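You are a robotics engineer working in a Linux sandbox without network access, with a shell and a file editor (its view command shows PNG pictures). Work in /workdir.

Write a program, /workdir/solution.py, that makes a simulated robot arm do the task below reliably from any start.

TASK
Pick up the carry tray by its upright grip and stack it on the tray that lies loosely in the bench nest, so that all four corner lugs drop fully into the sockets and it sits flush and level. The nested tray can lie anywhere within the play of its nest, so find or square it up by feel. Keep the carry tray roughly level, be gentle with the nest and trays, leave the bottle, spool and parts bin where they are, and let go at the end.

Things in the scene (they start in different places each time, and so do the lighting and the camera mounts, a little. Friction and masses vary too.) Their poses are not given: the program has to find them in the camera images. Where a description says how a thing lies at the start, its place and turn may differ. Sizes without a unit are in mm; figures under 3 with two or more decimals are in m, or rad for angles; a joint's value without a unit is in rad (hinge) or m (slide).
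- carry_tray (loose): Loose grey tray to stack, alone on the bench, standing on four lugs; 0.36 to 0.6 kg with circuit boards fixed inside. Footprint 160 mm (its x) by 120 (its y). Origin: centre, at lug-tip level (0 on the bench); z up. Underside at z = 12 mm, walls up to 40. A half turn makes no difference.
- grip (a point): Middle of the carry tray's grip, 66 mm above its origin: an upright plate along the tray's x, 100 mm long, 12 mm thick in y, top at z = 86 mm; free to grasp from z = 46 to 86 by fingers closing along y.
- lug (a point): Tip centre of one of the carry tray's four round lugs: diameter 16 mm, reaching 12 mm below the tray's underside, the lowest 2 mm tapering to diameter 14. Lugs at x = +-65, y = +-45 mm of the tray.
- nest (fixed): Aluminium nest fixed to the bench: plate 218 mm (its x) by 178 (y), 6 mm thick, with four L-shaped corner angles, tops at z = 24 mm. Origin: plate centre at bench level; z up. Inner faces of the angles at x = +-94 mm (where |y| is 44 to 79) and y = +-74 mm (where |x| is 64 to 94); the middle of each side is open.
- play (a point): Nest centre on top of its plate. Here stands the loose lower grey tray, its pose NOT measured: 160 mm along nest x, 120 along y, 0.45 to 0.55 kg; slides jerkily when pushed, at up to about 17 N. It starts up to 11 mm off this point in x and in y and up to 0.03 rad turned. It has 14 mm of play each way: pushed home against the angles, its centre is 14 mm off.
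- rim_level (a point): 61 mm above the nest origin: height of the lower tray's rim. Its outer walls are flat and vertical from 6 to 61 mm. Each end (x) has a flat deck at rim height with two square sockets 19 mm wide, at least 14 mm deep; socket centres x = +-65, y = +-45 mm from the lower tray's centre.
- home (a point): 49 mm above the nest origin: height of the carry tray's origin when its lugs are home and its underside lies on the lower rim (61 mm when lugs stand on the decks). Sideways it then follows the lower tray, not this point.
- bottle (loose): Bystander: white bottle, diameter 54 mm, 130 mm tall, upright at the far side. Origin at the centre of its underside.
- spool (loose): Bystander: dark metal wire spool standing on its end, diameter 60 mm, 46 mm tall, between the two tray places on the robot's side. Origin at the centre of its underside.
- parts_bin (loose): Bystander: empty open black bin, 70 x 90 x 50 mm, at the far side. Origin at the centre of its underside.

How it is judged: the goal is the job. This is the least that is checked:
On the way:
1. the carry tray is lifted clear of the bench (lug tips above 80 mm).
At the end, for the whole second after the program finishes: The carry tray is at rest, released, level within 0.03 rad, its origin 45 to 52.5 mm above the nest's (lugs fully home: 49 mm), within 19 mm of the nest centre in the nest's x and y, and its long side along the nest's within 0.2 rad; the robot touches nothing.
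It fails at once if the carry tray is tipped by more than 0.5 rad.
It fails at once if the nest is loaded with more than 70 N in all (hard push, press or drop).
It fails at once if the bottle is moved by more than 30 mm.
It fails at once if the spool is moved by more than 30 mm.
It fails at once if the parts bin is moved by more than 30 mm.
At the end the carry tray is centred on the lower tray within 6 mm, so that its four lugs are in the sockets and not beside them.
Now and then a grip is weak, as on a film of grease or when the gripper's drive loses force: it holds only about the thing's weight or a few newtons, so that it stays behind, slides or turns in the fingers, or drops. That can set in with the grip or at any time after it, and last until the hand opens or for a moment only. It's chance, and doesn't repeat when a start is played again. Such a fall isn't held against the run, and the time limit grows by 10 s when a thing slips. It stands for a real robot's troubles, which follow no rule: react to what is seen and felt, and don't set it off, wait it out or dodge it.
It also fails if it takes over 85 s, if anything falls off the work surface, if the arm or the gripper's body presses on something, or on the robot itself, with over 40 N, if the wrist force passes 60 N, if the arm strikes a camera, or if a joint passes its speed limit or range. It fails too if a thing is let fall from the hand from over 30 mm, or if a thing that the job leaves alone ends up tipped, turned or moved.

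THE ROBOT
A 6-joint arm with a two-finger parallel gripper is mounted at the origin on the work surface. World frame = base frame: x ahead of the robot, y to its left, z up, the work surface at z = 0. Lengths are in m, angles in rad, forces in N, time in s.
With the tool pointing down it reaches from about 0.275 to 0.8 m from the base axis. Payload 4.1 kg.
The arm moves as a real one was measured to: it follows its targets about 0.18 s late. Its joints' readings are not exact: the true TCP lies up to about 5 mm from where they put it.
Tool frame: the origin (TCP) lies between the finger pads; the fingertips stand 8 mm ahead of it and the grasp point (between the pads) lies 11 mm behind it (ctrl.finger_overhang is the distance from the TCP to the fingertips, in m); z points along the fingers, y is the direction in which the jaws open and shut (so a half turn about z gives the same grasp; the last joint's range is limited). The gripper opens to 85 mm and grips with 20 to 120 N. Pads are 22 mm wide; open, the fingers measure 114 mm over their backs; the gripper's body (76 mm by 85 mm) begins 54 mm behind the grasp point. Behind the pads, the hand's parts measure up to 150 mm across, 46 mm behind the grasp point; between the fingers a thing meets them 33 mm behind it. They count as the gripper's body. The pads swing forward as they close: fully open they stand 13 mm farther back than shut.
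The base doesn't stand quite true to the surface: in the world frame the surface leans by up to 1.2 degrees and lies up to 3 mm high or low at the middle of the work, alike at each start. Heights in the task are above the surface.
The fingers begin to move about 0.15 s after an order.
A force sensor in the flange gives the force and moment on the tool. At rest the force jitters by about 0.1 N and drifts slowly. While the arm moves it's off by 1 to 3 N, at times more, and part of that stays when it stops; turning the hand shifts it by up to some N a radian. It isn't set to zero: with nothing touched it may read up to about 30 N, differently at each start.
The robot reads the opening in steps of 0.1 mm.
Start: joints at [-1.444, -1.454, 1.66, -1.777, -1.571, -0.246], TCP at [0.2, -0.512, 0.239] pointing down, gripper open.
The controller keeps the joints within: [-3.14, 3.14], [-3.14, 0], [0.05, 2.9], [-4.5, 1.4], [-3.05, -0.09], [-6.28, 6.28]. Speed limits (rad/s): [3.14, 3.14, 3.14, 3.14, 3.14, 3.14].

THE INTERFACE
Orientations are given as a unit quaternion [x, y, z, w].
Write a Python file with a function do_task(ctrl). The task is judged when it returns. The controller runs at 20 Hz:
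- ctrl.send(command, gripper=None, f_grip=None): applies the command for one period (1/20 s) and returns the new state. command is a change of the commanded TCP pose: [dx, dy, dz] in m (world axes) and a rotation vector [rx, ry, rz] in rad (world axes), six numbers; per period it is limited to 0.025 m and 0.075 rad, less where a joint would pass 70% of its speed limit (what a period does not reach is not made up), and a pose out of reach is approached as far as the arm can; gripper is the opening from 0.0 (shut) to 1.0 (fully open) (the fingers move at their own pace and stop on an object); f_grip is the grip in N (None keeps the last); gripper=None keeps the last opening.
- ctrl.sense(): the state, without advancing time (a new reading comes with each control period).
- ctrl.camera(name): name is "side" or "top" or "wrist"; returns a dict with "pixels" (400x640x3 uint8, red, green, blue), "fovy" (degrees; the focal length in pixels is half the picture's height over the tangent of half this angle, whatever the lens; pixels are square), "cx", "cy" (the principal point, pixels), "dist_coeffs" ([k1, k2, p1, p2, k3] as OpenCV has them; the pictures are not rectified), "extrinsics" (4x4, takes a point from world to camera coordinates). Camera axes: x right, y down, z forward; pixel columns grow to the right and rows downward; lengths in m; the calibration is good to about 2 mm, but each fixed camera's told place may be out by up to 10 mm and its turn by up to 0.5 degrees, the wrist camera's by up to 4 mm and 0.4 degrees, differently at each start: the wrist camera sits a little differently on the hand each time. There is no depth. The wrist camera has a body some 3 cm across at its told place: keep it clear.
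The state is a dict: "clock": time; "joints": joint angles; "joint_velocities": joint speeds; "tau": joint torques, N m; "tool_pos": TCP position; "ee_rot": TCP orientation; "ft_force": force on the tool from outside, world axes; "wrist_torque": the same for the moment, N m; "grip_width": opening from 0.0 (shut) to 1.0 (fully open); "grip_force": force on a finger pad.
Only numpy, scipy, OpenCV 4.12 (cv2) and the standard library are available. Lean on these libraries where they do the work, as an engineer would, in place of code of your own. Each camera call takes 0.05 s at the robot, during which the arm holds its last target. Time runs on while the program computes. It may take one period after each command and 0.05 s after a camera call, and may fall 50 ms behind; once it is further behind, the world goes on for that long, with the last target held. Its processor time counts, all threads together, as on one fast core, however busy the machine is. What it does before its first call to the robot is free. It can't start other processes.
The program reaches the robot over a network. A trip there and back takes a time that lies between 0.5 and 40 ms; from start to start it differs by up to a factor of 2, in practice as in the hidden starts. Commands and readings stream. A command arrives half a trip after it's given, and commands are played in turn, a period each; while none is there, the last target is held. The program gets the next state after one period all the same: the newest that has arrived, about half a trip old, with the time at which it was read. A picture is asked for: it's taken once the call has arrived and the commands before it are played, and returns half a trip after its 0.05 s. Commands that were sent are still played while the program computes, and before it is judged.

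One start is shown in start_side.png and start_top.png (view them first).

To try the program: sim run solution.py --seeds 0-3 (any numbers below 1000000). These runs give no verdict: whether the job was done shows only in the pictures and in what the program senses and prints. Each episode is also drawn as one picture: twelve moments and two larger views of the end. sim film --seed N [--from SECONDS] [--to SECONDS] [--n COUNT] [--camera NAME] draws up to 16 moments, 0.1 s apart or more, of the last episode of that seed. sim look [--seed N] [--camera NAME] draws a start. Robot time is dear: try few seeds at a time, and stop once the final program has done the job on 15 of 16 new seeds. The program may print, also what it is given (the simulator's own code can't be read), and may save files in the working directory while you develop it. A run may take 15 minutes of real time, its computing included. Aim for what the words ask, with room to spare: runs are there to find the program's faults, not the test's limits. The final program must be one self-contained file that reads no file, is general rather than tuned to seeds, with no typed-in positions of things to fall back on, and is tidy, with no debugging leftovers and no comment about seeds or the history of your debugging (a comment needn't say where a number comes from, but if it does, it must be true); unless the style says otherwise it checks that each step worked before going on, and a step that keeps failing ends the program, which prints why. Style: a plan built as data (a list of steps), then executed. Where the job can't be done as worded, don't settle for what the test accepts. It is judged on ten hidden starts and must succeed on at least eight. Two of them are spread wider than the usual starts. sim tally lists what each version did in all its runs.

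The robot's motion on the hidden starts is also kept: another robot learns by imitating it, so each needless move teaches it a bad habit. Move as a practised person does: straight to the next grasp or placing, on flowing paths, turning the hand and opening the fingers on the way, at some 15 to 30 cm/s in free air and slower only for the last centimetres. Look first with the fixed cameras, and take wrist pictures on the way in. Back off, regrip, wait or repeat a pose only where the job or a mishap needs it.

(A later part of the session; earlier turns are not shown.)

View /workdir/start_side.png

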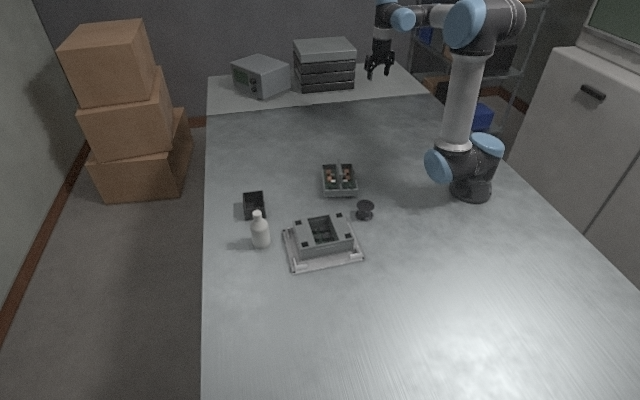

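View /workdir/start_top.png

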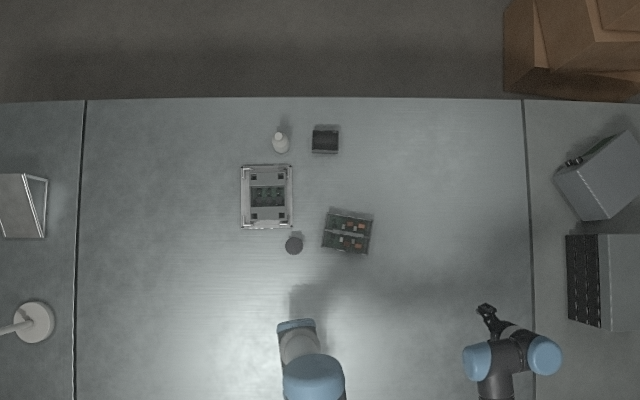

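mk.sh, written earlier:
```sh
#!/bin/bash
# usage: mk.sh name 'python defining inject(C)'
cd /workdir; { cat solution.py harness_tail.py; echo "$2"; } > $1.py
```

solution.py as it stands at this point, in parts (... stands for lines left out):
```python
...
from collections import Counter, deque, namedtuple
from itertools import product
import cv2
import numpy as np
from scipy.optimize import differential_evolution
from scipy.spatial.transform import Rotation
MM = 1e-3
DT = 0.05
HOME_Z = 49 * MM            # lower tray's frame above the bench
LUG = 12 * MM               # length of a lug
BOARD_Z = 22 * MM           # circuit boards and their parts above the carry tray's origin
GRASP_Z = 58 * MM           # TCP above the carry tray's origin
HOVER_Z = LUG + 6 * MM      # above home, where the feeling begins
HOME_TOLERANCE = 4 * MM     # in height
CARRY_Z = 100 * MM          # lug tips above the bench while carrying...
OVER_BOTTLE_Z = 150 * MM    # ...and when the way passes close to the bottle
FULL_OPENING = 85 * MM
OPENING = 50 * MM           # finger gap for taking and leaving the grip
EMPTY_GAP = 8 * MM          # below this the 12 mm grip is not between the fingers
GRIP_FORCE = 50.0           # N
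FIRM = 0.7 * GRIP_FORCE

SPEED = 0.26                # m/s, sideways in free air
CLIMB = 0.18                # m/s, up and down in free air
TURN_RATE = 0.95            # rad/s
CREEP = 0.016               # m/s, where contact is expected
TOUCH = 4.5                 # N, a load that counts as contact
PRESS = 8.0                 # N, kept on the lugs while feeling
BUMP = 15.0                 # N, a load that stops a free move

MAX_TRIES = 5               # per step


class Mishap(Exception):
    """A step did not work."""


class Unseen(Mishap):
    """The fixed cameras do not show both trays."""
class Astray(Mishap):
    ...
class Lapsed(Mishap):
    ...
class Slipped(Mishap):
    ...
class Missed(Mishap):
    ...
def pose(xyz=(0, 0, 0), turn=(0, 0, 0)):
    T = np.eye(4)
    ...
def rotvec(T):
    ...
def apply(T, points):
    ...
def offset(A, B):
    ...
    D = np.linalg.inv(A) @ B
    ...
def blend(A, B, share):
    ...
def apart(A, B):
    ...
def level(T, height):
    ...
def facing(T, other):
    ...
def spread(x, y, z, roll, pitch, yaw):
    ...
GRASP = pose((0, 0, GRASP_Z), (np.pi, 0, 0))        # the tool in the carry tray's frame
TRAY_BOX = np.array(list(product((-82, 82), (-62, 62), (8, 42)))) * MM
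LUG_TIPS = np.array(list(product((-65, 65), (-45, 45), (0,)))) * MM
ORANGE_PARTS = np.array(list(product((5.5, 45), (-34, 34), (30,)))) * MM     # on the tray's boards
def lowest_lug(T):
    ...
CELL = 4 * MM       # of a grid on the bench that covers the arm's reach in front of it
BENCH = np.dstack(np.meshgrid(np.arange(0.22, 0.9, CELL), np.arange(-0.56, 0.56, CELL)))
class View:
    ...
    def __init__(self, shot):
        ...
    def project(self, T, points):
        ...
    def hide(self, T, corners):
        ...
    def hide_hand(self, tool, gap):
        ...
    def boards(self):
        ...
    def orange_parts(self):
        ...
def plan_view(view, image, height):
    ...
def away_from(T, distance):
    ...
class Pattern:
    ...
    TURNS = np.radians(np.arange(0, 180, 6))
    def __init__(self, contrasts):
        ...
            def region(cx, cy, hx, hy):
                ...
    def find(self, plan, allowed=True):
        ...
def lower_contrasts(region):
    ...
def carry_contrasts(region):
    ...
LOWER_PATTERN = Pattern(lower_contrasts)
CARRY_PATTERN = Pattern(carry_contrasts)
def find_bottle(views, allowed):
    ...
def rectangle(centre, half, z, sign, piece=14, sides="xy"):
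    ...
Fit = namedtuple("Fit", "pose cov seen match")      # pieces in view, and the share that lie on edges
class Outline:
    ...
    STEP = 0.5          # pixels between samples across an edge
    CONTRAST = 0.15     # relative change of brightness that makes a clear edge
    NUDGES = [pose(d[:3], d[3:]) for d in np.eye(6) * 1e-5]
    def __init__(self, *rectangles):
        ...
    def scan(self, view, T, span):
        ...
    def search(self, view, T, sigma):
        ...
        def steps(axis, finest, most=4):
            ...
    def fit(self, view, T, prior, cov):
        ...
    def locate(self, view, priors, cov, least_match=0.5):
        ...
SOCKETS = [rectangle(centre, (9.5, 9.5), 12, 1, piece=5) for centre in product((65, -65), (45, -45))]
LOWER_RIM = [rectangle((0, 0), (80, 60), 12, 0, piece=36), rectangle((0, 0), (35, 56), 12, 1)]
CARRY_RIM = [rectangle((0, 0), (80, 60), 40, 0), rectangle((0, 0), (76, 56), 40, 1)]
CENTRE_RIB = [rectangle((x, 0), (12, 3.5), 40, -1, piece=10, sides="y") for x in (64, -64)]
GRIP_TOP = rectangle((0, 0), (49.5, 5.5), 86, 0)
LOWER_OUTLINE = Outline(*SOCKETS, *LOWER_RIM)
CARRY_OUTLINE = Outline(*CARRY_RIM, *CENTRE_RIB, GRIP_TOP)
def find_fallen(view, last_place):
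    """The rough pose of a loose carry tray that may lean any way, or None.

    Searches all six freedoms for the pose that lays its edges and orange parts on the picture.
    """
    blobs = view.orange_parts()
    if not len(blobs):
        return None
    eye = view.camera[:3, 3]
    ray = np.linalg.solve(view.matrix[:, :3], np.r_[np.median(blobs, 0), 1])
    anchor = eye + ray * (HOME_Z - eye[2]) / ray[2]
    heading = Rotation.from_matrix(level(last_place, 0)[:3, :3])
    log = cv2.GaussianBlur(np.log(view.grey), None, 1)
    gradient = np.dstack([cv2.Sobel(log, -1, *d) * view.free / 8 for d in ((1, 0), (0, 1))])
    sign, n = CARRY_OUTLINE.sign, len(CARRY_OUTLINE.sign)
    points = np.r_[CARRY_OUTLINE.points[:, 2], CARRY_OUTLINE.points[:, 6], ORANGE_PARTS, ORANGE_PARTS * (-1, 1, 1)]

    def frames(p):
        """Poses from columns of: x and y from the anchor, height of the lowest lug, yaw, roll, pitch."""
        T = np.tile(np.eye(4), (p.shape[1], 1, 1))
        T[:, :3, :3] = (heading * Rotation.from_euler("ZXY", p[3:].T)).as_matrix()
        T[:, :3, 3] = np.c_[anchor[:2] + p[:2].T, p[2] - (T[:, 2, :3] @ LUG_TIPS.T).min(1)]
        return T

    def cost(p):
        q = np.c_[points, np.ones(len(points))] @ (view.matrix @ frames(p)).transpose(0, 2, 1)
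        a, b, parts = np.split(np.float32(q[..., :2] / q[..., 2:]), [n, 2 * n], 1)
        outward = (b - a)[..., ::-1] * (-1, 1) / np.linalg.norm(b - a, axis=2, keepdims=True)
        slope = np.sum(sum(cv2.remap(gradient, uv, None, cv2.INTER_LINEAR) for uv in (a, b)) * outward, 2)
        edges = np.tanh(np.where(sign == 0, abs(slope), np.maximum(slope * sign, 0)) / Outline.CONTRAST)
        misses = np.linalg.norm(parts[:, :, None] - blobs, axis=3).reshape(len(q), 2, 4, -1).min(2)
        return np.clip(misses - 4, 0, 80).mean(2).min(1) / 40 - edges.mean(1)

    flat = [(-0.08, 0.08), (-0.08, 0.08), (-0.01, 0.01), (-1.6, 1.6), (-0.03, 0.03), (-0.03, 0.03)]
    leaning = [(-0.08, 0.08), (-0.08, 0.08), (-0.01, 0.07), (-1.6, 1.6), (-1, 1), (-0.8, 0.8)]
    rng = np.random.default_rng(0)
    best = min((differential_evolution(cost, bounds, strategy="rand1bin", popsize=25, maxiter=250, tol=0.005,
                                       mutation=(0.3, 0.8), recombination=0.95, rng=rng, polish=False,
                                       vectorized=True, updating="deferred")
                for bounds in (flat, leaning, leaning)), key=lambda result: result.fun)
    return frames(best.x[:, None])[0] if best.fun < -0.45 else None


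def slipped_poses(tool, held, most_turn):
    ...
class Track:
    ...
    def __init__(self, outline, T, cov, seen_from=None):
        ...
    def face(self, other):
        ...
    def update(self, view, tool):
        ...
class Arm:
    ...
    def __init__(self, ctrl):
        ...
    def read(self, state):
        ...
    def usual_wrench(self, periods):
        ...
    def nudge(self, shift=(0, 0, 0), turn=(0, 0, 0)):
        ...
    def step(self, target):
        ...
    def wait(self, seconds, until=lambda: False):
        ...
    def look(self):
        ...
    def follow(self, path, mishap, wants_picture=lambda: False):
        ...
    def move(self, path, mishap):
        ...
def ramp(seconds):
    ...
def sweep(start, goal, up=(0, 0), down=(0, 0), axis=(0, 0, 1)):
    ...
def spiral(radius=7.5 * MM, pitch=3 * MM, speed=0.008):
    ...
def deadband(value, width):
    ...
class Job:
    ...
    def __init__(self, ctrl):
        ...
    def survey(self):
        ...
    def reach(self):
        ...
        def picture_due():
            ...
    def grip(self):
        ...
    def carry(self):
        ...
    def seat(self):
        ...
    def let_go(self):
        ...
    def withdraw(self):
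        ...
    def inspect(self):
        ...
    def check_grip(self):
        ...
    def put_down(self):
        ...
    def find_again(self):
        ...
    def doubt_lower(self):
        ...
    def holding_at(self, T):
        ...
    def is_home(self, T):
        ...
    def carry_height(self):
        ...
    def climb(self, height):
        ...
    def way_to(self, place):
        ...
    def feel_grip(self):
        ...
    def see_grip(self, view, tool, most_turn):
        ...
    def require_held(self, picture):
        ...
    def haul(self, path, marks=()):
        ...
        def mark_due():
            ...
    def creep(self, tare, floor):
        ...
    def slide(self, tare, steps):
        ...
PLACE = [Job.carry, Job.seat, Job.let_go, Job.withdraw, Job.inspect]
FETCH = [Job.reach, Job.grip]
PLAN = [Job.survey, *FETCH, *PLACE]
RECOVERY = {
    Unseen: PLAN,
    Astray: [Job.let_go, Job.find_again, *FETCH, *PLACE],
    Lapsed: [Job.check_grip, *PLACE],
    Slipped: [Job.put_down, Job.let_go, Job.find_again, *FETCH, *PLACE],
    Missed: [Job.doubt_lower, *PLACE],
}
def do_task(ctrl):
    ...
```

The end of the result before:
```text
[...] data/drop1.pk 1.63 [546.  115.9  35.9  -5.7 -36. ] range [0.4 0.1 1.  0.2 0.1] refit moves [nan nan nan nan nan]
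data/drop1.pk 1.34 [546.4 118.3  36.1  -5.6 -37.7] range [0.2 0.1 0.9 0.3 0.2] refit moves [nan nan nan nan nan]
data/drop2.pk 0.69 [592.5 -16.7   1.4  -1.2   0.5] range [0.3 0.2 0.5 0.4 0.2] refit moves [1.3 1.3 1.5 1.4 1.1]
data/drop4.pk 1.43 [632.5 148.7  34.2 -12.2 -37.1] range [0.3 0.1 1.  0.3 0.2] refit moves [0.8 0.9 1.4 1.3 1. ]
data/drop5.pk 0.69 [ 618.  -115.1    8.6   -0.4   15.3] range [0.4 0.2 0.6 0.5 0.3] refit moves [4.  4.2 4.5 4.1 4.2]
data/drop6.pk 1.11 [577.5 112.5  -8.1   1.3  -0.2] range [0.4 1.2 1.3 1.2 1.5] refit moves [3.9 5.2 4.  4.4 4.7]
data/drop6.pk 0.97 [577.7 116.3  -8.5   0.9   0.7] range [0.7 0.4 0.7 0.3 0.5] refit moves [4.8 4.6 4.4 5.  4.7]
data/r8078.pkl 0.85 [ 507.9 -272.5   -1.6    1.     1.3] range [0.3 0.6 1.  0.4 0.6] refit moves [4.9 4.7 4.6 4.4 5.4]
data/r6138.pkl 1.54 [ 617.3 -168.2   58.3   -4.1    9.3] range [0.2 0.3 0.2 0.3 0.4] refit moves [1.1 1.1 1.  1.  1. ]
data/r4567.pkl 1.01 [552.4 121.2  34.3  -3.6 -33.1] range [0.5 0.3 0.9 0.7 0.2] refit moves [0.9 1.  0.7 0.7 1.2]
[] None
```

```bash
cd /workdir; sed -i 's/flat = \[(-0.08, 0.08), (-0.08, 0.08), (-0.01, 0.01)/flat = [(-0.08, 0.08), (-0.08, 0.08), (-0.015, 0.01)/; s/leaning = \[(-0.08, 0.08), (-0.08, 0.08), (-0.01, 0.07)/leaning = [(-0.08, 0.08), (-0.08, 0.08), (-0.015, 0.07)/' solution.py; sed -n '/^# -* motion/,$p' solution.py; awk 'length>120' solution.py; wc -l solution.py; python3 -m pyflakes solution.py 2>&1 | head
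```

```text
# ---------------------------------------------------------------- motion

class Arm:
    """The controller, with its latest readings and the pose it has been told to reach."""

    def __init__(self, ctrl):
        self.ctrl = ctrl
        self.recent = deque(maxlen=12)      # wrenches
        self.read(ctrl.sense())
        self.target = self.tool.copy()
        self.opening = FULL_OPENING
        self.mount = np.asarray(ctrl.camera("wrist")["extrinsics"]) @ self.tool

    def read(self, state):
        self.tool = pose(state["tool_pos"], Rotation.from_quat(state["ee_rot"]).as_rotvec())
        self.wrench = np.r_[state["ft_force"], state["wrist_torque"]]
        self.recent.append(self.wrench)
        self.gap = state["grip_width"] * FULL_OPENING
        self.grip_force = state["grip_force"]

    def usual_wrench(self, periods):
        return np.median(list(self.recent)[-periods:], 0)

    def nudge(self, shift=(0, 0, 0), turn=(0, 0, 0)):
        """Move the target in world axes and let one period pass."""
        moved = pose(self.target[:3, 3] + shift, turn)
        moved[:3, :3] = moved[:3, :3] @ self.target[:3, :3]
        self.target = moved
        self.read(self.ctrl.send(np.r_[shift, turn], gripper=self.opening / FULL_OPENING, f_grip=GRIP_FORCE))

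    def step(self, target):
        """One period towards a pose, within the controller's limits."""
        shift = target[:3, 3] - self.target[:3, 3]
        turn = rotvec(target @ np.linalg.inv(self.target))
        share = 1 / max(1, np.linalg.norm(shift) / 0.024, np.linalg.norm(turn) / 0.072)
        self.nudge(shift * share, turn * share)

    def wait(self, seconds, until=lambda: False):
        for _ in range(round(seconds / DT)):
            if until():
                break
            self.nudge()
        return until()

    def look(self):
        """A wrist picture with the hand masked out, and the tool pose it was taken from."""
        view = View(self.ctrl.camera("wrist"))
        tool = view.camera @ self.mount
        view.hide_hand(tool, self.gap)
        return view, tool

    def follow(self, path, mishap, wants_picture=lambda: False):
        """Run along a path, yielding after each period a picture or None. A bump raises `mishap`."""
        for target in path:
            if wants_picture():
                # The target stands still during a picture: running ahead evens out the speed.
                self.step(blend(target, next(path, target), 0.5))
                yield self.look()
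            else:
                self.step(target)
                yield None
            if np.linalg.norm((self.wrench - self.usual_wrench(12))[:3]) > BUMP:
                # The arm lags: take back what it has not yet followed, and a little more.
                lead = self.target[:3, 3] - self.tool[:3, 3]
                stop = pose(-lead * 0.2) @ self.tool
                for _ in range(8):
                    self.step(stop)
                raise mishap("bumped into something")

    def move(self, path, mishap):
        for _ in self.follow(path, mishap):
            pass


def ramp(seconds):
    """Progress from 0 to 1, period by period: steady for `seconds`, with a soft start and stop."""
    rate = np.convolve(np.ones(1 + int(seconds / DT)), np.hanning(11)[1:-1])
    return np.cumsum(rate) / rate.sum()


def sweep(start, goal, up=(0, 0), down=(0, 0), axis=(0, 0, 1)):
    """Tool poses of one flowing move: up, across while turning, and down along `axis`.

    `up` and `down` each give a length and the part of it that must be travelled straight; the
    rest overlaps with the move across. `goal` is a function, as pictures refine it on the way.
    """
    aim = goal()
    lift, sink = np.array([0, 0, up[0]]), np.asarray(axis) * down[0]
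    turn_share = 0.7        # of the time across, so that the last pictures have the final heading
    seconds = max(np.linalg.norm(aim[:3, 3] + sink - lift - start[:3, 3]) / SPEED,
                  np.linalg.norm(offset(start, aim)[3:]) / TURN_RATE / turn_share)
    rise, across, fall, turn = map(ramp, (up[0] / CLIMB, seconds, down[0] / CLIMB, seconds * turn_share))
    leave = np.searchsorted(rise * up[0], up[1])
    arrive = max(leave, leave + len(across) - 2 - np.searchsorted(fall * down[0], down[0] - down[1]))
    channels = ((rise, 0), (across, leave), (fall, arrive), (turn, leave))
    periods = max(len(profile) + delay for profile, delay in channels)
    for i in range(periods):
        aim = blend(aim, goal(), max(0.25, 1 / (periods - i)))
        risen, crossed, fallen, turned = (np.interp(i - delay, np.arange(len(profile)), profile, left=0)
                                          for profile, delay in channels)
        T = blend(start, aim, turned)
        way = aim[:3, 3] + sink - lift - start[:3, 3]
        T[:3, 3] = start[:3, 3] + risen * lift + crossed * way - fallen * sink
        yield T


def spiral(radius=7.5 * MM, pitch=3 * MM, speed=0.008):
    """Sideways steps, one per period, along a spiral that starts where the hand is."""
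    r = np.sqrt(np.arange(0, np.pi * radius ** 2 / pitch, speed * DT) * pitch / np.pi)
    angle = 2 * np.pi * r / pitch
    return iter(np.diff(np.c_[r * np.cos(angle), r * np.sin(angle)], axis=0))


def deadband(value, width):
    return value - np.clip(value, -width, width)


# ---------------------------------------------------------------- the job

class Job:
    """The steps of the job, and what is known so far."""

    def __init__(self, ctrl):
        self.arm = Arm(ctrl)
        self.tray = self.lower = None       # Tracks of the two trays
        self.bottle = None                  # its place on the bench, if it was seen
        self.free_place = None              # where the carry tray first stood
        self.last_place = None              # where it was last seen or firmly held
        self.gripped = self.held = None     # the tray in the tool frame: as gripped, and as last seen
        self.done = False

    # Steps of the plan

    def survey(self):
        """Find the trays and the bottle in the fixed cameras."""
        top, side = (View(self.arm.ctrl.camera(name)) for name in ("top", "side"))
        nest, contrast = LOWER_PATTERN.find(plan_view(top, np.log(top.grey), HOME_Z + LUG))
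        if contrast < 0.25:
            raise Unseen("the lower tray is not in the top picture")
        off_nest = away_from(nest, 0.125)
        tray, contrast = CARRY_PATTERN.find(plan_view(top, top.boards(), BOARD_Z), off_nest)
        if contrast < 0.2:
            raise Unseen("the carry tray is not in the top picture")
        far_side = BENCH[..., 0] > (nest[0, 3] + tray[0, 3]) / 2 + 0.06
        self.bottle = find_bottle((top, side), far_side & off_nest & away_from(tray, 0.095))
        self.lower = Track(LOWER_OUTLINE, level(nest, HOME_Z), spread(11, 11, 4, 0.7, 0.7, 1.5))
        self.tray = Track(CARRY_OUTLINE, tray, spread(11, 11, 4, 0.7, 0.7, 2))
        self.free_place = self.last_place = tray

    def reach(self):
        """Go down round the grip, refining its place on the way."""
        arm, tray = self.arm, self.tray
        tray.face(arm.target)
        drop = np.clip(arm.target[2, 3] - (tray.pose @ GRASP)[2, 3], 0, 0.18)
        marks = [1.05 * drop, 0.67 * drop] if drop > 0.09 else []

        def picture_due():
            return marks and np.linalg.norm(offset(tray.pose @ GRASP, arm.tool)[:3]) < marks[0]

        path = sweep(arm.target, lambda: tray.pose @ GRASP, down=(drop, min(drop, 0.05)), axis=tray.pose[:3, 2])
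        for picture in arm.follow(path, Astray, picture_due):
            if picture:
                marks.pop(0)
                tray.update(*picture)
            if not marks:
                if tray.seen_from is None:
                    raise Astray("the wrist camera does not see the carry tray")
                arm.opening = OPENING

    def grip(self):
        """Close on the grip and check that the fingers hold it."""
        arm = self.arm
        arm.opening = 0
        firm = arm.wait(1.0, lambda: arm.grip_force > FIRM and arm.gap < 13.5 * MM)
        if not firm or arm.gap < EMPTY_GAP:
            raise Astray(f"no firm grip: {arm.grip_force:.0f} N at {arm.gap / MM:.0f} mm")
        if apart(self.tray.pose, self.free_place) < 0.04:
            self.free_place = self.tray.pose
        # The pads centre and square the grip, which leaves three freedoms.
        x, _, z, _, pitch, _ = offset(np.linalg.inv(GRASP), np.linalg.inv(arm.tool) @ self.tray.pose)
        self.gripped = self.held = np.linalg.inv(GRASP) @ pose((x, 0, z), (0, pitch, 0))

    def carry(self):
        """Lift the tray and bring it over the sockets, measuring them on the way."""
        arm, lower = self.arm, self.lower
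        lower.face(arm.target)
        if lower.seen_from is None and abs(offset(lower.pose, arm.target)[1]) < 0.135:
            # From here the held tray would hide the sockets: come in from the side.
            side = np.sign(offset(lower.pose, self.free_place)[1])
            beside = level(lower.pose @ pose((0, side * 0.15, 0)), self.carry_height())
            self.haul(sweep(arm.target, lambda: self.holding_at(beside), self.climb(beside[2, 3])))
        self.haul(self.way_to(lambda: lower.pose @ pose((0, 0, HOVER_Z))), marks=(0.155, 0.09, 0.02))

    def seat(self):
        """Lower the lugs into the sockets by feel."""
        tare = self.arm.usual_wrench(4)
        steps = spiral()
        for _ in range(8):
            self.creep(tare, self.lower.pose[2, 3])
            if not self.see_grip(*self.arm.look(), most_turn=0.1):
                raise Astray("the carry tray shifted in the fingers on the lower tray")
            if self.is_home(self.tray.pose):
                return
            if self.arm.wrench[2] - tare[2] < TOUCH / 2:
                raise Astray("the carry tray slides in the fingers on the lower tray")
            if not self.slide(tare, steps):
                break
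        raise Missed("the lugs do not find the sockets")

    def let_go(self):
        """Open the fingers."""
        self.arm.opening = max(self.arm.opening, OPENING)
        self.held = None
        if not self.arm.wait(1.5, lambda: self.arm.gap > 24 * MM):
            raise Astray("the fingers do not open")

    def withdraw(self):
        """Rise clear of the grip."""
        above = self.arm.target @ pose((0, 0, -0.09))
        self.arm.move(sweep(self.arm.target, lambda: above), Astray)

    def inspect(self):
        """Check that the released tray lies flush and level on the lower one."""
        view, _ = self.arm.look()
        fit = CARRY_OUTLINE.locate(view, [self.tray.pose], spread(2.5, 2.5, 4, 1.5, 1.5, 1))
        if not (fit and self.is_home(fit.pose)):
            raise Astray("the carry tray does not lie flush on the lower tray")
        self.done = True

    # Steps after a mishap

    def check_grip(self):
        """Stop, and see whether the tray is still held well enough to go on."""
        arm = self.arm
        arm.nudge((0, 0, np.clip(arm.tool[2, 3] - arm.target[2, 3], 0, 0.024)))
        firm = arm.wait(0.3, lambda: arm.grip_force > FIRM)
        self.feel_grip()
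        self.require_held(arm.look())
        if not firm and apart(arm.target, self.lower.pose) > 0.1:
            raise Slipped("the grip stays weak")

    def put_down(self):
        """Set a badly held tray down: on the lower tray if it is over it, else where it first stood."""
        arm = self.arm
        arm.wait(0.2)
        self.feel_grip()
        seen = self.see_grip(*arm.look(), most_turn=0.5)
        if seen and self.tray.pose[2, 3] < self.free_place[2, 3] + 4 * MM:
            return
        over_nest = apart(arm.target, self.lower.pose) < 0.06
        place = facing(self.lower.pose if over_nest else self.free_place, arm.target)
        hover = (HOVER_Z if over_nest else 8 * MM) + (0 if seen else 25 * MM)
        for _ in arm.follow(self.way_to(lambda: place @ pose((0, 0, hover))), Slipped):
            self.feel_grip()
        self.creep(arm.usual_wrench(4), place[2, 3])
        self.tray.pose = arm.tool @ self.held

    def find_again(self):
        """Find the loose carry tray with the wrist camera: from here if possible, else from above."""
        arm = self.arm
        arm.wait(0.2)
        view, tool = arm.look()
        fit = CARRY_OUTLINE.locate(view, [self.tray.pose], spread(5, 5, 5, 2, 2, 2), least_match=0.62)
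        if fit:
            self.tray = Track(CARRY_OUTLINE, fit.pose, fit.cov, tool)
        else:
            if arm.target[2, 2] > -np.cos(0.15):
                self.withdraw()     # a leaning hand must leave along its own axis
            arm.opening = FULL_OPENING
            above = facing(level(self.last_place, 0.18), arm.target) @ pose((-0.02, 0, 0)) @ GRASP
            up = max(above[2, 3] - arm.target[2, 3], 0)
            arm.move(sweep(arm.target, lambda: above, (up, min(up, 0.05))), Astray)
            view, tool = arm.look()
            rough = find_fallen(view, self.last_place)
            if rough is None:
                # Next time, look from nearer to where it first stood.
                self.last_place = blend(self.last_place, facing(self.free_place, self.last_place), 0.4)
                raise Astray("the carry tray is not found")
            self.tray = Track(CARRY_OUTLINE, rough, spread(4, 4, 5, 3, 3, 2))
            self.tray.update(view, tool)
        self.last_place = self.tray.pose
        self.doubt_lower()
        if self.is_home(self.tray.pose):
            if arm.target[2, 3] < self.tray.pose[2, 3] + GRASP_Z + 0.06:
                self.withdraw()
            self.done = True

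    def doubt_lower(self):
        """The lower tray may have been pushed: have it measured afresh."""
        self.lower = Track(LOWER_OUTLINE, self.lower.pose, spread(11, 11, 4, 0.7, 0.7, 2))

    # Parts of steps

    def holding_at(self, T):
        """The tool pose that puts the held tray at T."""
        return T @ np.linalg.inv(self.held)

    def is_home(self, T):
        d = offset(facing(self.lower.pose, T), T)
        return (np.hypot(*d[:2]) < 18 * MM and abs(d[2]) < HOME_TOLERANCE
                and np.hypot(*d[3:5]) < 0.06 and abs(d[5]) < 0.15)

    def carry_height(self):
        """Low, unless the bottle may be within the tray's sweep between its two places."""
        way = np.linspace(self.free_place[:2, 3], self.lower.pose[:2, 3], 30)
        clear = self.bottle is not None and np.linalg.norm(way - self.bottle, axis=1).min() > 0.142
        return CARRY_Z if clear else OVER_BOTTLE_Z

    def climb(self, height):
        """The rise that takes the lowest lug to `height`, and the part of it to go straight."""
        rise = max(height - lowest_lug(self.arm.target @ self.held), 0)
        return rise, max(rise - 45 * MM, min(rise / 2, 18 * MM))

    def way_to(self, place):
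        """The path that brings the held tray down to `place()`, over whatever lies between."""
        end = place()[2, 3]
        height = end + 8 * MM
        if apart(self.arm.target @ self.held, place()) > 0.03:
            height = max(height, self.carry_height())
        down = (height - end, max(height - end - 23 * MM, 8 * MM))
        return sweep(self.arm.target, lambda: self.holding_at(place()), self.climb(height), down)

    def feel_grip(self):
        if self.arm.gap < EMPTY_GAP:
            raise Astray("the carry tray has left the fingers")
        if self.arm.grip_force > FIRM:
            self.last_place = self.arm.tool @ self.held

    def see_grip(self, view, tool, most_turn):
        """Measure the tray in the hand and mask it in the picture. False if it is not found."""
        fit = CARRY_OUTLINE.locate(view, slipped_poses(tool, self.gripped, most_turn),
                                   spread(2.5, 2.5, 3, 0.3, 1.7, 0.4))
        if fit:
            self.tray.pose, self.held = fit.pose, np.linalg.inv(tool) @ fit.pose
            view.hide(fit.pose, TRAY_BOX)
        return bool(fit)

    def require_held(self, picture):
        seen = self.see_grip(*picture, most_turn=0.1)
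        slip = offset(self.gripped, self.held)
        if not seen or abs(slip[2]) > 12 * MM or abs(slip[4]) > 0.08:
            raise Slipped("the carry tray has moved in the fingers")

    def haul(self, path, marks=()):
        """Follow a path with the tray, watching the grip. Pictures are taken at lift-off and at
        the distances `marks` from the lower tray."""
        arm, marks = self.arm, list(marks)
        lift_off = arm.tool[2, 3] + 14 * MM
        was_firm = arm.grip_force > FIRM

        def mark_due():
            return marks and apart(arm.tool, self.lower.pose) < marks[0]

        for picture in arm.follow(path, Slipped, lambda: mark_due() or arm.tool[2, 3] > lift_off):
            self.feel_grip()
            if was_firm and arm.grip_force < FIRM:
                raise Lapsed(f"the grip fell to {arm.grip_force:.0f} N")
            if picture:
                lift_off = np.inf
                self.require_held(picture)
                if mark_due():
                    while mark_due():
                        marks.pop(0)
                    self.lower.update(*picture)
                    if self.lower.seen_from is None:
                        raise Missed("the wrist camera does not see the sockets")

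    def creep(self, tare, floor):
        """Descend, yielding to side loads, until the tray rests on something or is below `floor`."""
        arm = self.arm
        touching = 0
        for _ in range(round(6 / DT)):
            self.feel_grip()
            load = arm.wrench - tare
            height = (arm.tool @ self.held)[2, 3] - floor
            if touching >= (4 if height < HOME_TOLERANCE else 14) or height < -HOME_TOLERANCE:
                return
            if load[2] < (TOUCH / 2 if touching else TOUCH):
                touching, dz = 0, -CREEP * DT * (1 if height > 5.5 * MM else 0.5)
            elif touching:
                touching, dz = touching + 1, 0.008 * MM * (load[2] - PRESS)
            else:
                touching, dz = 1, 0.7 * (arm.tool[2, 3] - arm.target[2, 3])
            arm.nudge((*0.025 * MM * deadband(load[:2], 1.5), dz), (0, 0, 1e-3 * deadband(load[5], 0.05)))

    def slide(self, tare, steps):
        """Slide the lugs over the decks under light pressure. True when they give way or catch."""
        arm = self.arm
        for step in steps:
            self.feel_grip()
            load = arm.wrench - tare
            if load[2] < 0.4 * PRESS or np.hypot(*load[:2]) > 1.2 * PRESS:
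                arm.nudge((*(arm.tool - arm.target)[:2, 3], 0))
                return True
            arm.nudge((*step, 0.01 * MM * (load[2] - PRESS)))
        return False


# ---------------------------------------------------------------- the plan

PLACE = [Job.carry, Job.seat, Job.let_go, Job.withdraw, Job.inspect]
FETCH = [Job.reach, Job.grip]
PLAN = [Job.survey, *FETCH, *PLACE]
RECOVERY = {
    Unseen: PLAN,
    Astray: [Job.let_go, Job.find_again, *FETCH, *PLACE],
    Lapsed: [Job.check_grip, *PLACE],
    Slipped: [Job.put_down, Job.let_go, Job.find_again, *FETCH, *PLACE],
    Missed: [Job.doubt_lower, *PLACE],
}


def do_task(ctrl):
    job = Job(ctrl)
    steps = list(PLAN)
    failures = Counter()
    while not job.done:
        step = steps.pop(0)
        try:
            step(job)
        except Mishap as mishap:
            failures[step] += 1
            print(f"{step.__name__}: {mishap}")
            if failures[step] >= MAX_TRIES:
                print(f"Giving up: {step.__name__} failed {MAX_TRIES} times.")
                return
            steps = list(RECOVERY[type(mishap)])
    print("The carry tray is stacked.")
866 solution.py
```

```bash
cd /workdir; python3 - <<'E'
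s=open('solution.py').read()
def rep(a,b):
    global s
    assert s.count(a)==1,(a,s.count(a));s=s.replace(a,b)
rep("TOUCH = 4.5 ","TOUCH = 4.0 ")
rep("PRESS = 8.0 ","PRESS = 6.0 ")
rep("# N, a load that stops a free move\n","""# N, a load that stops a free move
PRESS_GAIN = 0.01 * MM      # per N and period, to keep that pressure
SIDE_GAIN = 0.025 * MM      # per N and period, to yield sideways
TWIST_GAIN = 1e-3           # rad per N m and period, to yield about the vertical
""")
rep("to keep that pressure","to keep the pressure on the lugs")
rep("0.008 * MM * (load[2] - PRESS)","PRESS_GAIN * (load[2] - PRESS)")
rep("0.01 * MM * (load[2] - PRESS)","PRESS_GAIN * (load[2] - PRESS)")
rep("arm.nudge((*0.025 * MM * deadband(load[:2], 1.5), dz), (0, 0, 1e-3 * deadband(load[5], 0.05)))",
    "dx, dy = SIDE_GAIN * deadband(load[:2], 1.5)\n            arm.nudge((dx, dy, dz), (0, 0, TWIST_GAIN * deadband(load[5], 0.05)))")
rep("""            else:
                touching, dz = 1,""","""            else:
                # First touch: take back most of the lead that the target has on the arm.
                touching, dz = 1,""")
rep("        if self.is_home(self.tray.pose):\n            if arm.target","        if self.tray.seen_from is not None and self.is_home(self.tray.pose):\n            if arm.target")
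rep("    def is_home(self, T):\n",'    def is_home(self, T):\n        """Whether a tray at T has all its lugs in: nowhere else over the decks is it so low and level."""\n')
rep("    def feel_grip(self):\n",'    def feel_grip(self):\n        """Check that the grip is still between the fingers."""\n')
rep("    def require_held(self, picture):\n",'    def require_held(self, picture):\n        """A small slip is measured and made up for; a large one needs a new grip."""\n')
rep("    def usual_wrench(self, periods):\n",'    def usual_wrench(self, periods):\n        """The sensor is not zeroed and drifts, so loads are judged against its recent median."""\n')
open('solution.py','w').write(s)
E
./mk.sh fa "$(cat inj.py)
VERBOSE=0
def inject(C): bias(C,(3,-3,0,0.8))"; sim run fa.py --seeds 8; sim tally | tail -2;  sim run solution.py --seeds 100-105
```

```text
seed 8: ran (16.77 s, 0.26 s of it while the program computed)
  peaks (forces smoothed over 0.04 s; joint_speed as a share of its limit): {'wrist_N': 16.09, 'joint_speed': 0.4}
  printed:
    The carry tray is stacked.
    data/r9519.pkl reach@0.5 grip@3.7 carry@4.1 seat@7.0 let_go@13.7 withdraw@14.0
    seat: lateral before contact 0.6, max lateral 5.1, max z 21.6, first contact 12.0 mm above the end bottle [ 0.83 -0.03] 0.1
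seed 8 drawn, picture: /workdir/pics/film_39_8.png
1 run
version 21, fa.py: 1 runs, on seeds 8; peak wrist force 16 N, highest fall 0 mm, largest shift of a thing to be left alone 7 mm
The program as it stands hasn't run.
seed 100: ran (11.47 s, 0.27 s of it while the program computed)
  peaks (forces smoothed over 0.04 s; joint_speed as a share of its limit): {'wrist_N': 7.29, 'joint_speed': 0.43}
  printed:
    The carry tray is stacked.
seed 101: ran (12.34 s, 0.17 s of it while the program computed)
  peaks (forces smoothed over 0.04 s; joint_speed as a share of its limit): {'wrist_N': 6.34, 'joint_speed': 0.24}
  printed:
    The carry tray is stacked.
seed 102: ran (10.99 s, 0.17 s of it while the program computed)
  peaks (forces smoothed over 0.04 s; joint_speed as a share of its limit): {'wrist_N': 5.77, 'joint_speed': 0.24}
  printed:
    The carry tray is stacked.
seed 103: ran (12.34 s, 0.15 s of it while the program computed)
  peaks (forces smoothed over 0.04 s; joint_speed as a share of its limit): {'wrist_N': 5.33, 'joint_speed': 0.23}
  printed:
    The carry tray is stacked.
seed 104: ran (10.67 s, 0.28 s of it while the program computed)
  peaks (forces smoothed over 0.04 s; joint_speed as a share of its limit): {'wrist_N': 5.58, 'joint_speed': 0.18}
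  printed:
    The carry tray is stacked.
seed 105: ran (10.93 s, 0.21 s of it while the program computed)
  peaks (forces smoothed over 0.04 s; joint_speed as a share of its limit): {'wrist_N': 8.25, 'joint_speed': 0.43}
  printed:
    The carry tray is stacked.
seed 100 drawn, picture: /workdir/pics/film_45_100.png
seed 101 drawn, picture: /workdir/pics/film_45_101.png
seed 102 drawn, picture: /workdir/pics/film_45_102.png
seed 103 drawn, picture: /workdir/pics/film_45_103.png
seed 104 drawn, picture: /workdir/pics/film_45_104.png
seed 105 drawn, picture: /workdir/pics/film_45_105.png
6 run
```

```bash
cd /workdir; sim run solution.py --seeds 106-110 | grep -v drawn; sim run solution.py --seeds 111-115 | grep -v drawn; sim tally solution.py | tail -3; python3 - <<'E'
import cv2,glob,numpy as np,pickle
L=[]
for s in range(100,116):
    im=cv2.imread(glob.glob(f'pics/film_*_{s}.png')[0])
    w=im[675+30:675+390,130:470];e=cv2.resize(im[450+90:450+200,900+100:900+200],(340,374),interpolation=cv2.INTER_CUBIC)[60:300]
    t=np.vstack([w,np.uint8(np.clip(e*1.3,0,255))]);cv2.putText(t,str(s),(5,20),0,.7,(0,255,255),2);L.append(t)
L+= [L[0]*0]*2
cv2.imwrite('m.png',np.vstack([np.hstack(L[i:i+6]) for i in (0,6,12)]))
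d=pickle.load(open('data/r9519.pkl','rb'));S=[l[3] for l in d['log']]
t=np.array([s['clock'] for s in S]);p=np.array([s['tool_pos'] for s in S]);v=np.linalg.norm(np.diff(p,axis=0),axis=1)/np.maximum(np.diff(t),1e-3)
print(np.round(v[t[1:]<7.6]*1e3).astype(int).tolist())
E
```

View /workdir/m.png

```text
seed 106: ran (12.41 s, 0.23 s of it while the program computed)
  peaks (forces smoothed over 0.04 s; joint_speed as a share of its limit): {'wrist_N': 4.4, 'joint_speed': 0.3}
  printed:
    The carry tray is stacked.
seed 107: ran (10.07 s, 0.23 s of it while the program computed)
  peaks (forces smoothed over 0.04 s; joint_speed as a share of its limit): {'wrist_N': 6.49, 'joint_speed': 0.45}
  printed:
    The carry tray is stacked.
seed 108: ran (10.36 s, 0.21 s of it while the program computed)
  peaks (forces smoothed over 0.04 s; joint_speed as a share of its limit): {'wrist_N': 11.5, 'joint_speed': 0.18}
  printed:
    The carry tray is stacked.
seed 109: ran (14.71 s, 0.23 s of it while the program computed)
  peaks (forces smoothed over 0.04 s; joint_speed as a share of its limit): {'wrist_N': 6.5, 'joint_speed': 0.28}
  printed:
    carry: the grip fell to 21 N
    check_grip: the grip stays weak
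    The carry tray is stacked.
seed 110: ran (11.47 s, 0.21 s of it while the program computed)
  peaks (forces smoothed over 0.04 s; joint_speed as a share of its limit): {'wrist_N': 5.81, 'joint_speed': 0.42}
  printed:
    The carry tray is stacked.
5 run
seed 111: ran (10.6 s, 0.27 s of it while the program computed)
  peaks (forces smoothed over 0.04 s; joint_speed as a share of its limit): {'wrist_N': 8.6, 'joint_speed': 0.42}
  printed:
    The carry tray is stacked.
seed 112: ran (25.99 s, 1.46 s of it while the program computed)
  peaks (forces smoothed over 0.04 s; joint_speed as a share of its limit): {'wrist_N': 8.62, 'joint_speed': 0.18}
  printed:
    carry: the wrist camera does not see the sockets
    carry: the carry tray has moved in the fingers
    carry: the wrist camera does not see the sockets
    The carry tray is stacked.
seed 113: ran (11.75 s, 0.25 s of it while the program computed)
  peaks (forces smoothed over 0.04 s; joint_speed as a share of its limit): {'wrist_N': 6.7, 'joint_speed': 0.37}
  printed:
    The carry tray is stacked.
seed 114: ran (10.93 s, 0.27 s of it while the program computed)
  peaks (forces smoothed over 0.04 s; joint_speed as a share of its limit): {'wrist_N': 5.44, 'joint_speed': 0.37}
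  printed:
    The carry tray is stacked.
seed 115: ran (12.22 s, 0.2 s of it while the program computed)
  peaks (forces smoothed over 0.04 s; joint_speed as a share of its limit): {'wrist_N': 7.83, 'joint_speed': 0.35}
  printed:
    The carry tray is stacked.
5 run
version 20, fc.py: 1 runs, on seeds 7; peak wrist force 7 N, highest fall 0 mm, largest shift of a thing to be left alone 0 mm
version 21, fa.py: 1 runs, on seeds 8; peak wrist force 16 N, highest fall 0 mm, largest shift of a thing to be left alone 7 mm
version 22, solution.py as it stands: 16 runs, on seeds 100-115; peak wrist force 12 N, highest fall 0 mm, largest shift of a thing to be left alone 0 mm
[0, 2, 6, 17, 34, 58, 84, 110, 132, 148, 159, 165, 169, 172, 173, 173, 174, 174, 174, 174, 175, 175, 175, 174, 175, 174, 175, 175, 174, 174, 175, 175, 174, 174, 175, 175, 175, 175, 178, 184, 193, 206, 218, 228, 244, 200, 216, 235, 241, 233, 174, 167, 170, 169, 167, 162, 153, 136, 114, 87, 61, 40, 26, 15, 8, 5, 3, 2, 2, 0, 0, 1, 5, 13, 33, 56, 84, 109, 132, 161, 146, 153, 168, 177, 188, 202, 217, 231, 241, 249, 254, 256, 258, 259, 260, 260, 260, 260, 260, 260, 260, 260, 260, 260, 260, 260, 260, 260, 260, 260, 267, 218, 246, 276, 287, 279, 204, 184, 167, 124, 72, 52, 36, 27, 21, 18, 18, 17, 16, 16, 16, 15, 8, 4]
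```

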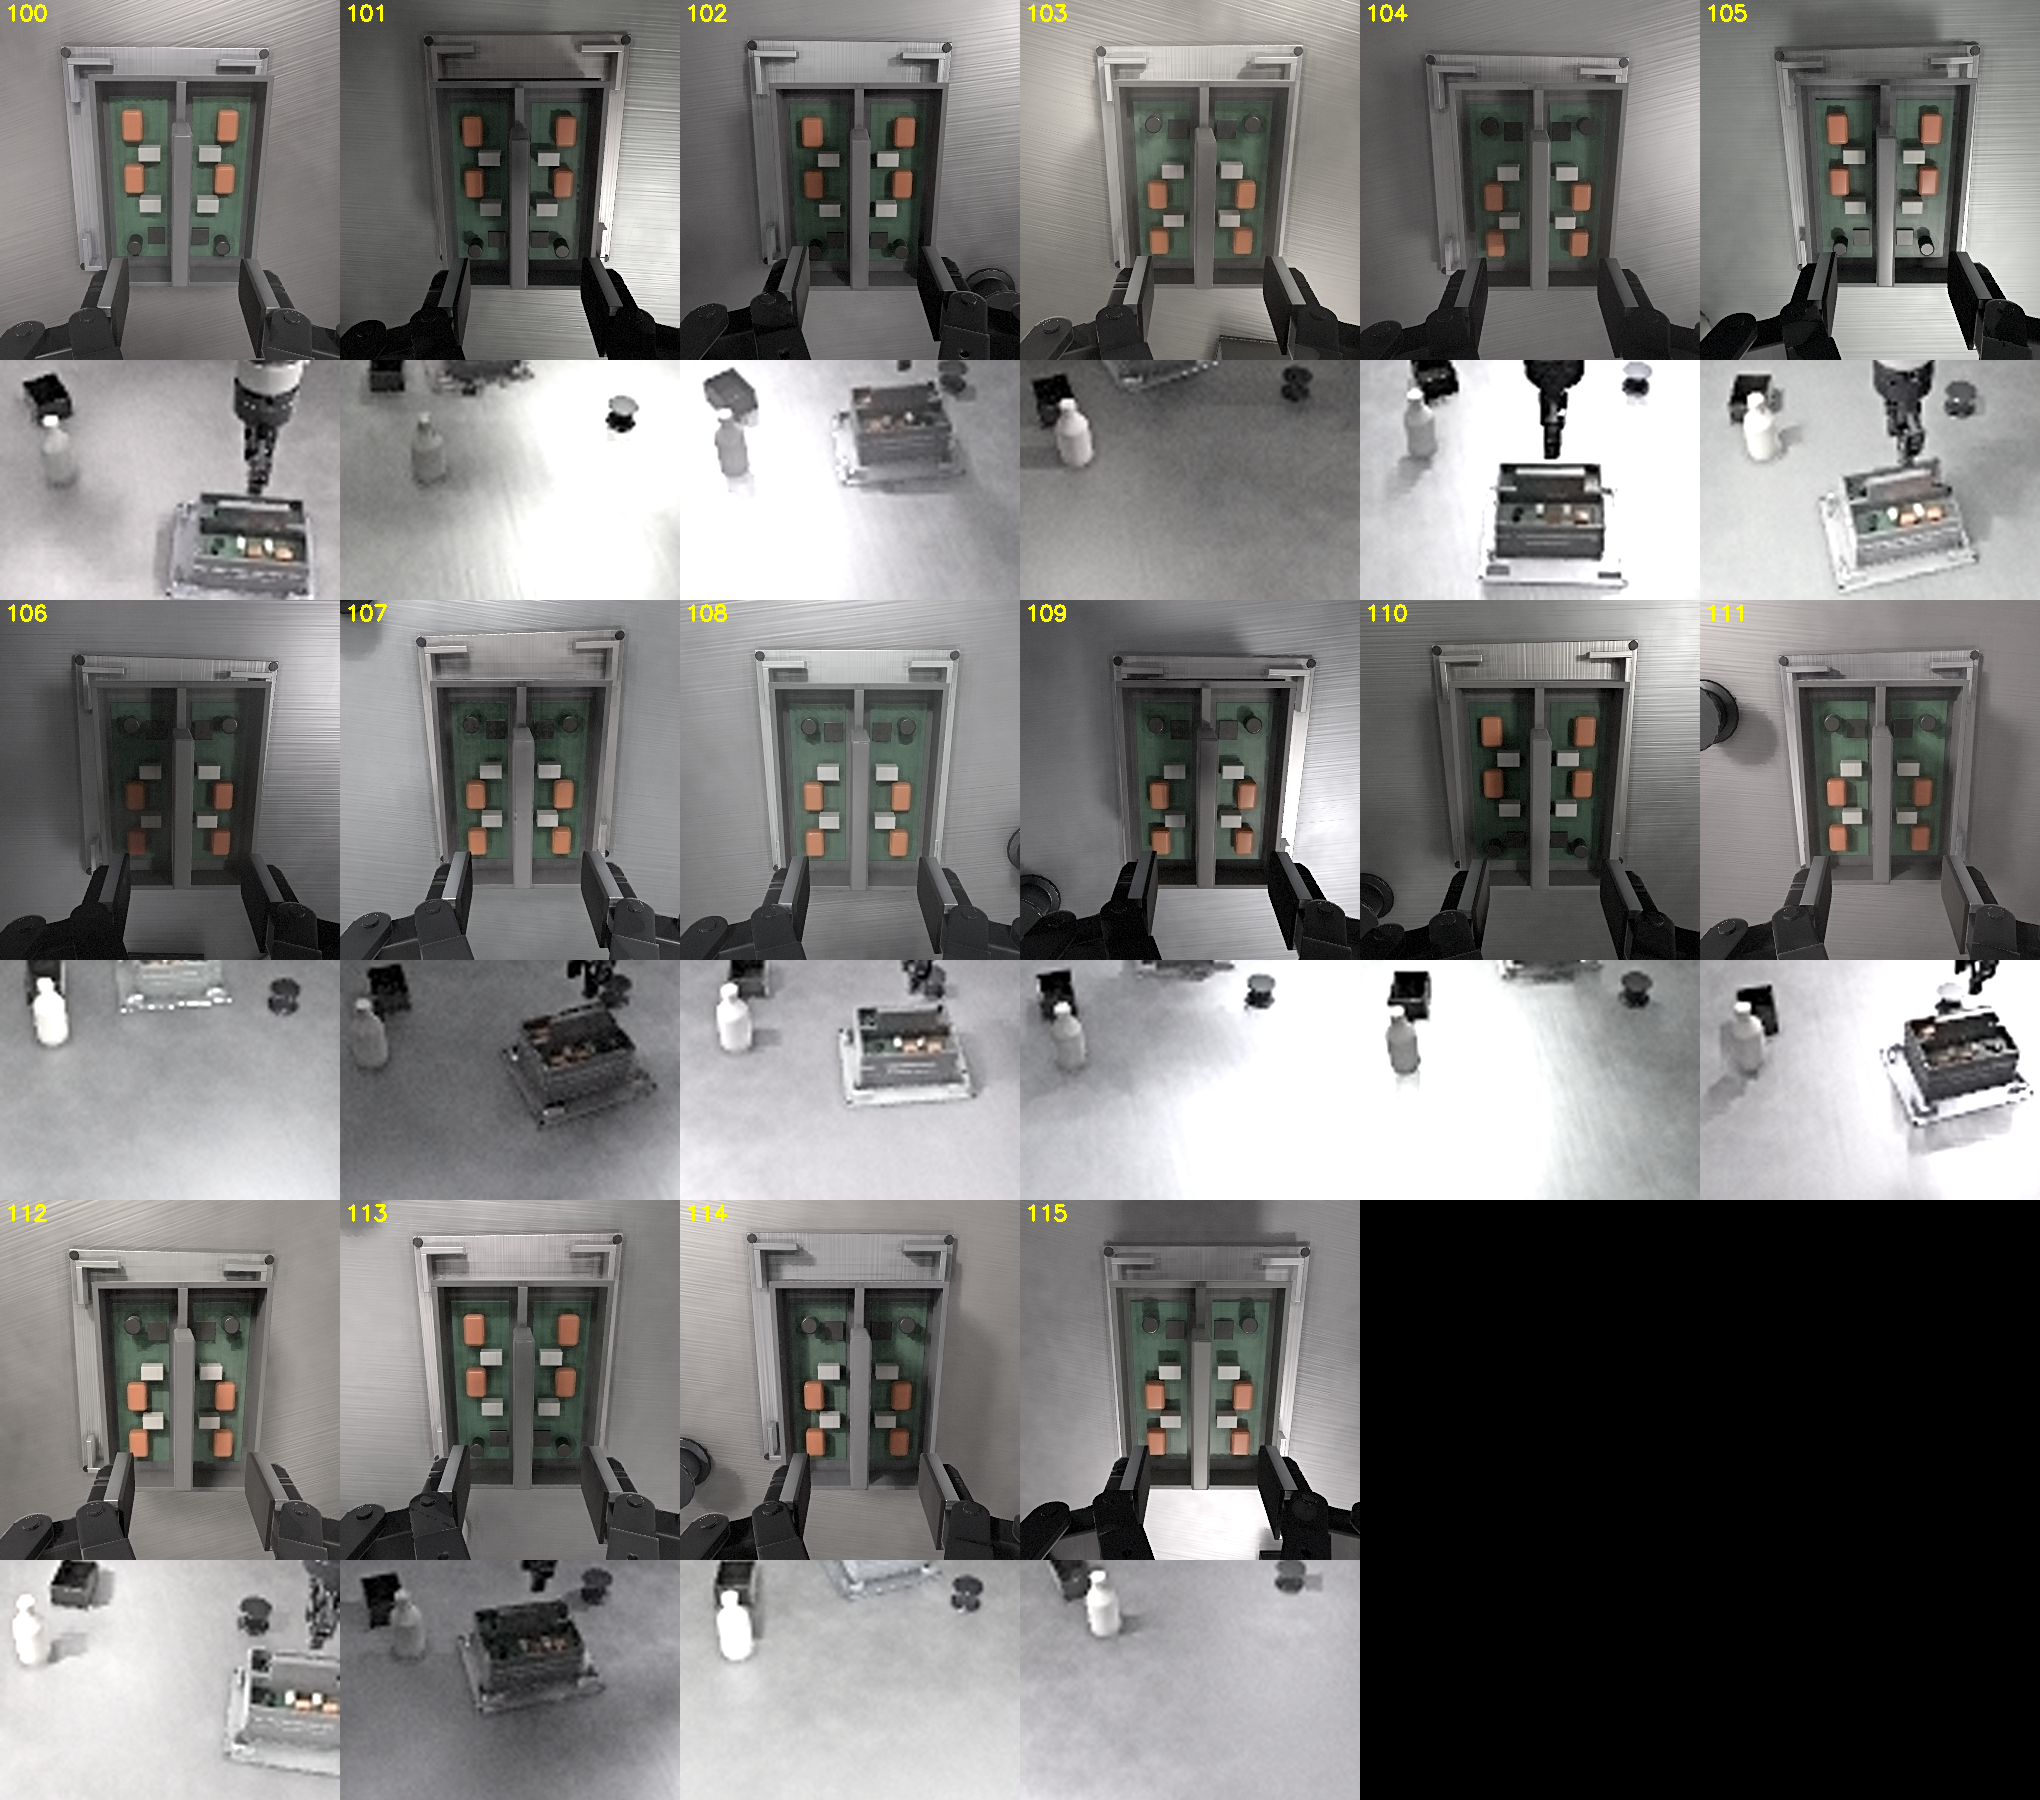

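```bash
cd /workdir; sim film --seed 112 --from 4 --to 11.5 --n 16 --camera wrist; sim film --seed 109 --from 4 --to 9 --n 12 --camera side
```

```text
picture: /workdir/pics/part_0_112.png
picture: /workdir/pics/part_1_109.png
```

View /workdir/pics/part_0_112.png

View /workdir/pics/part_1_109.png

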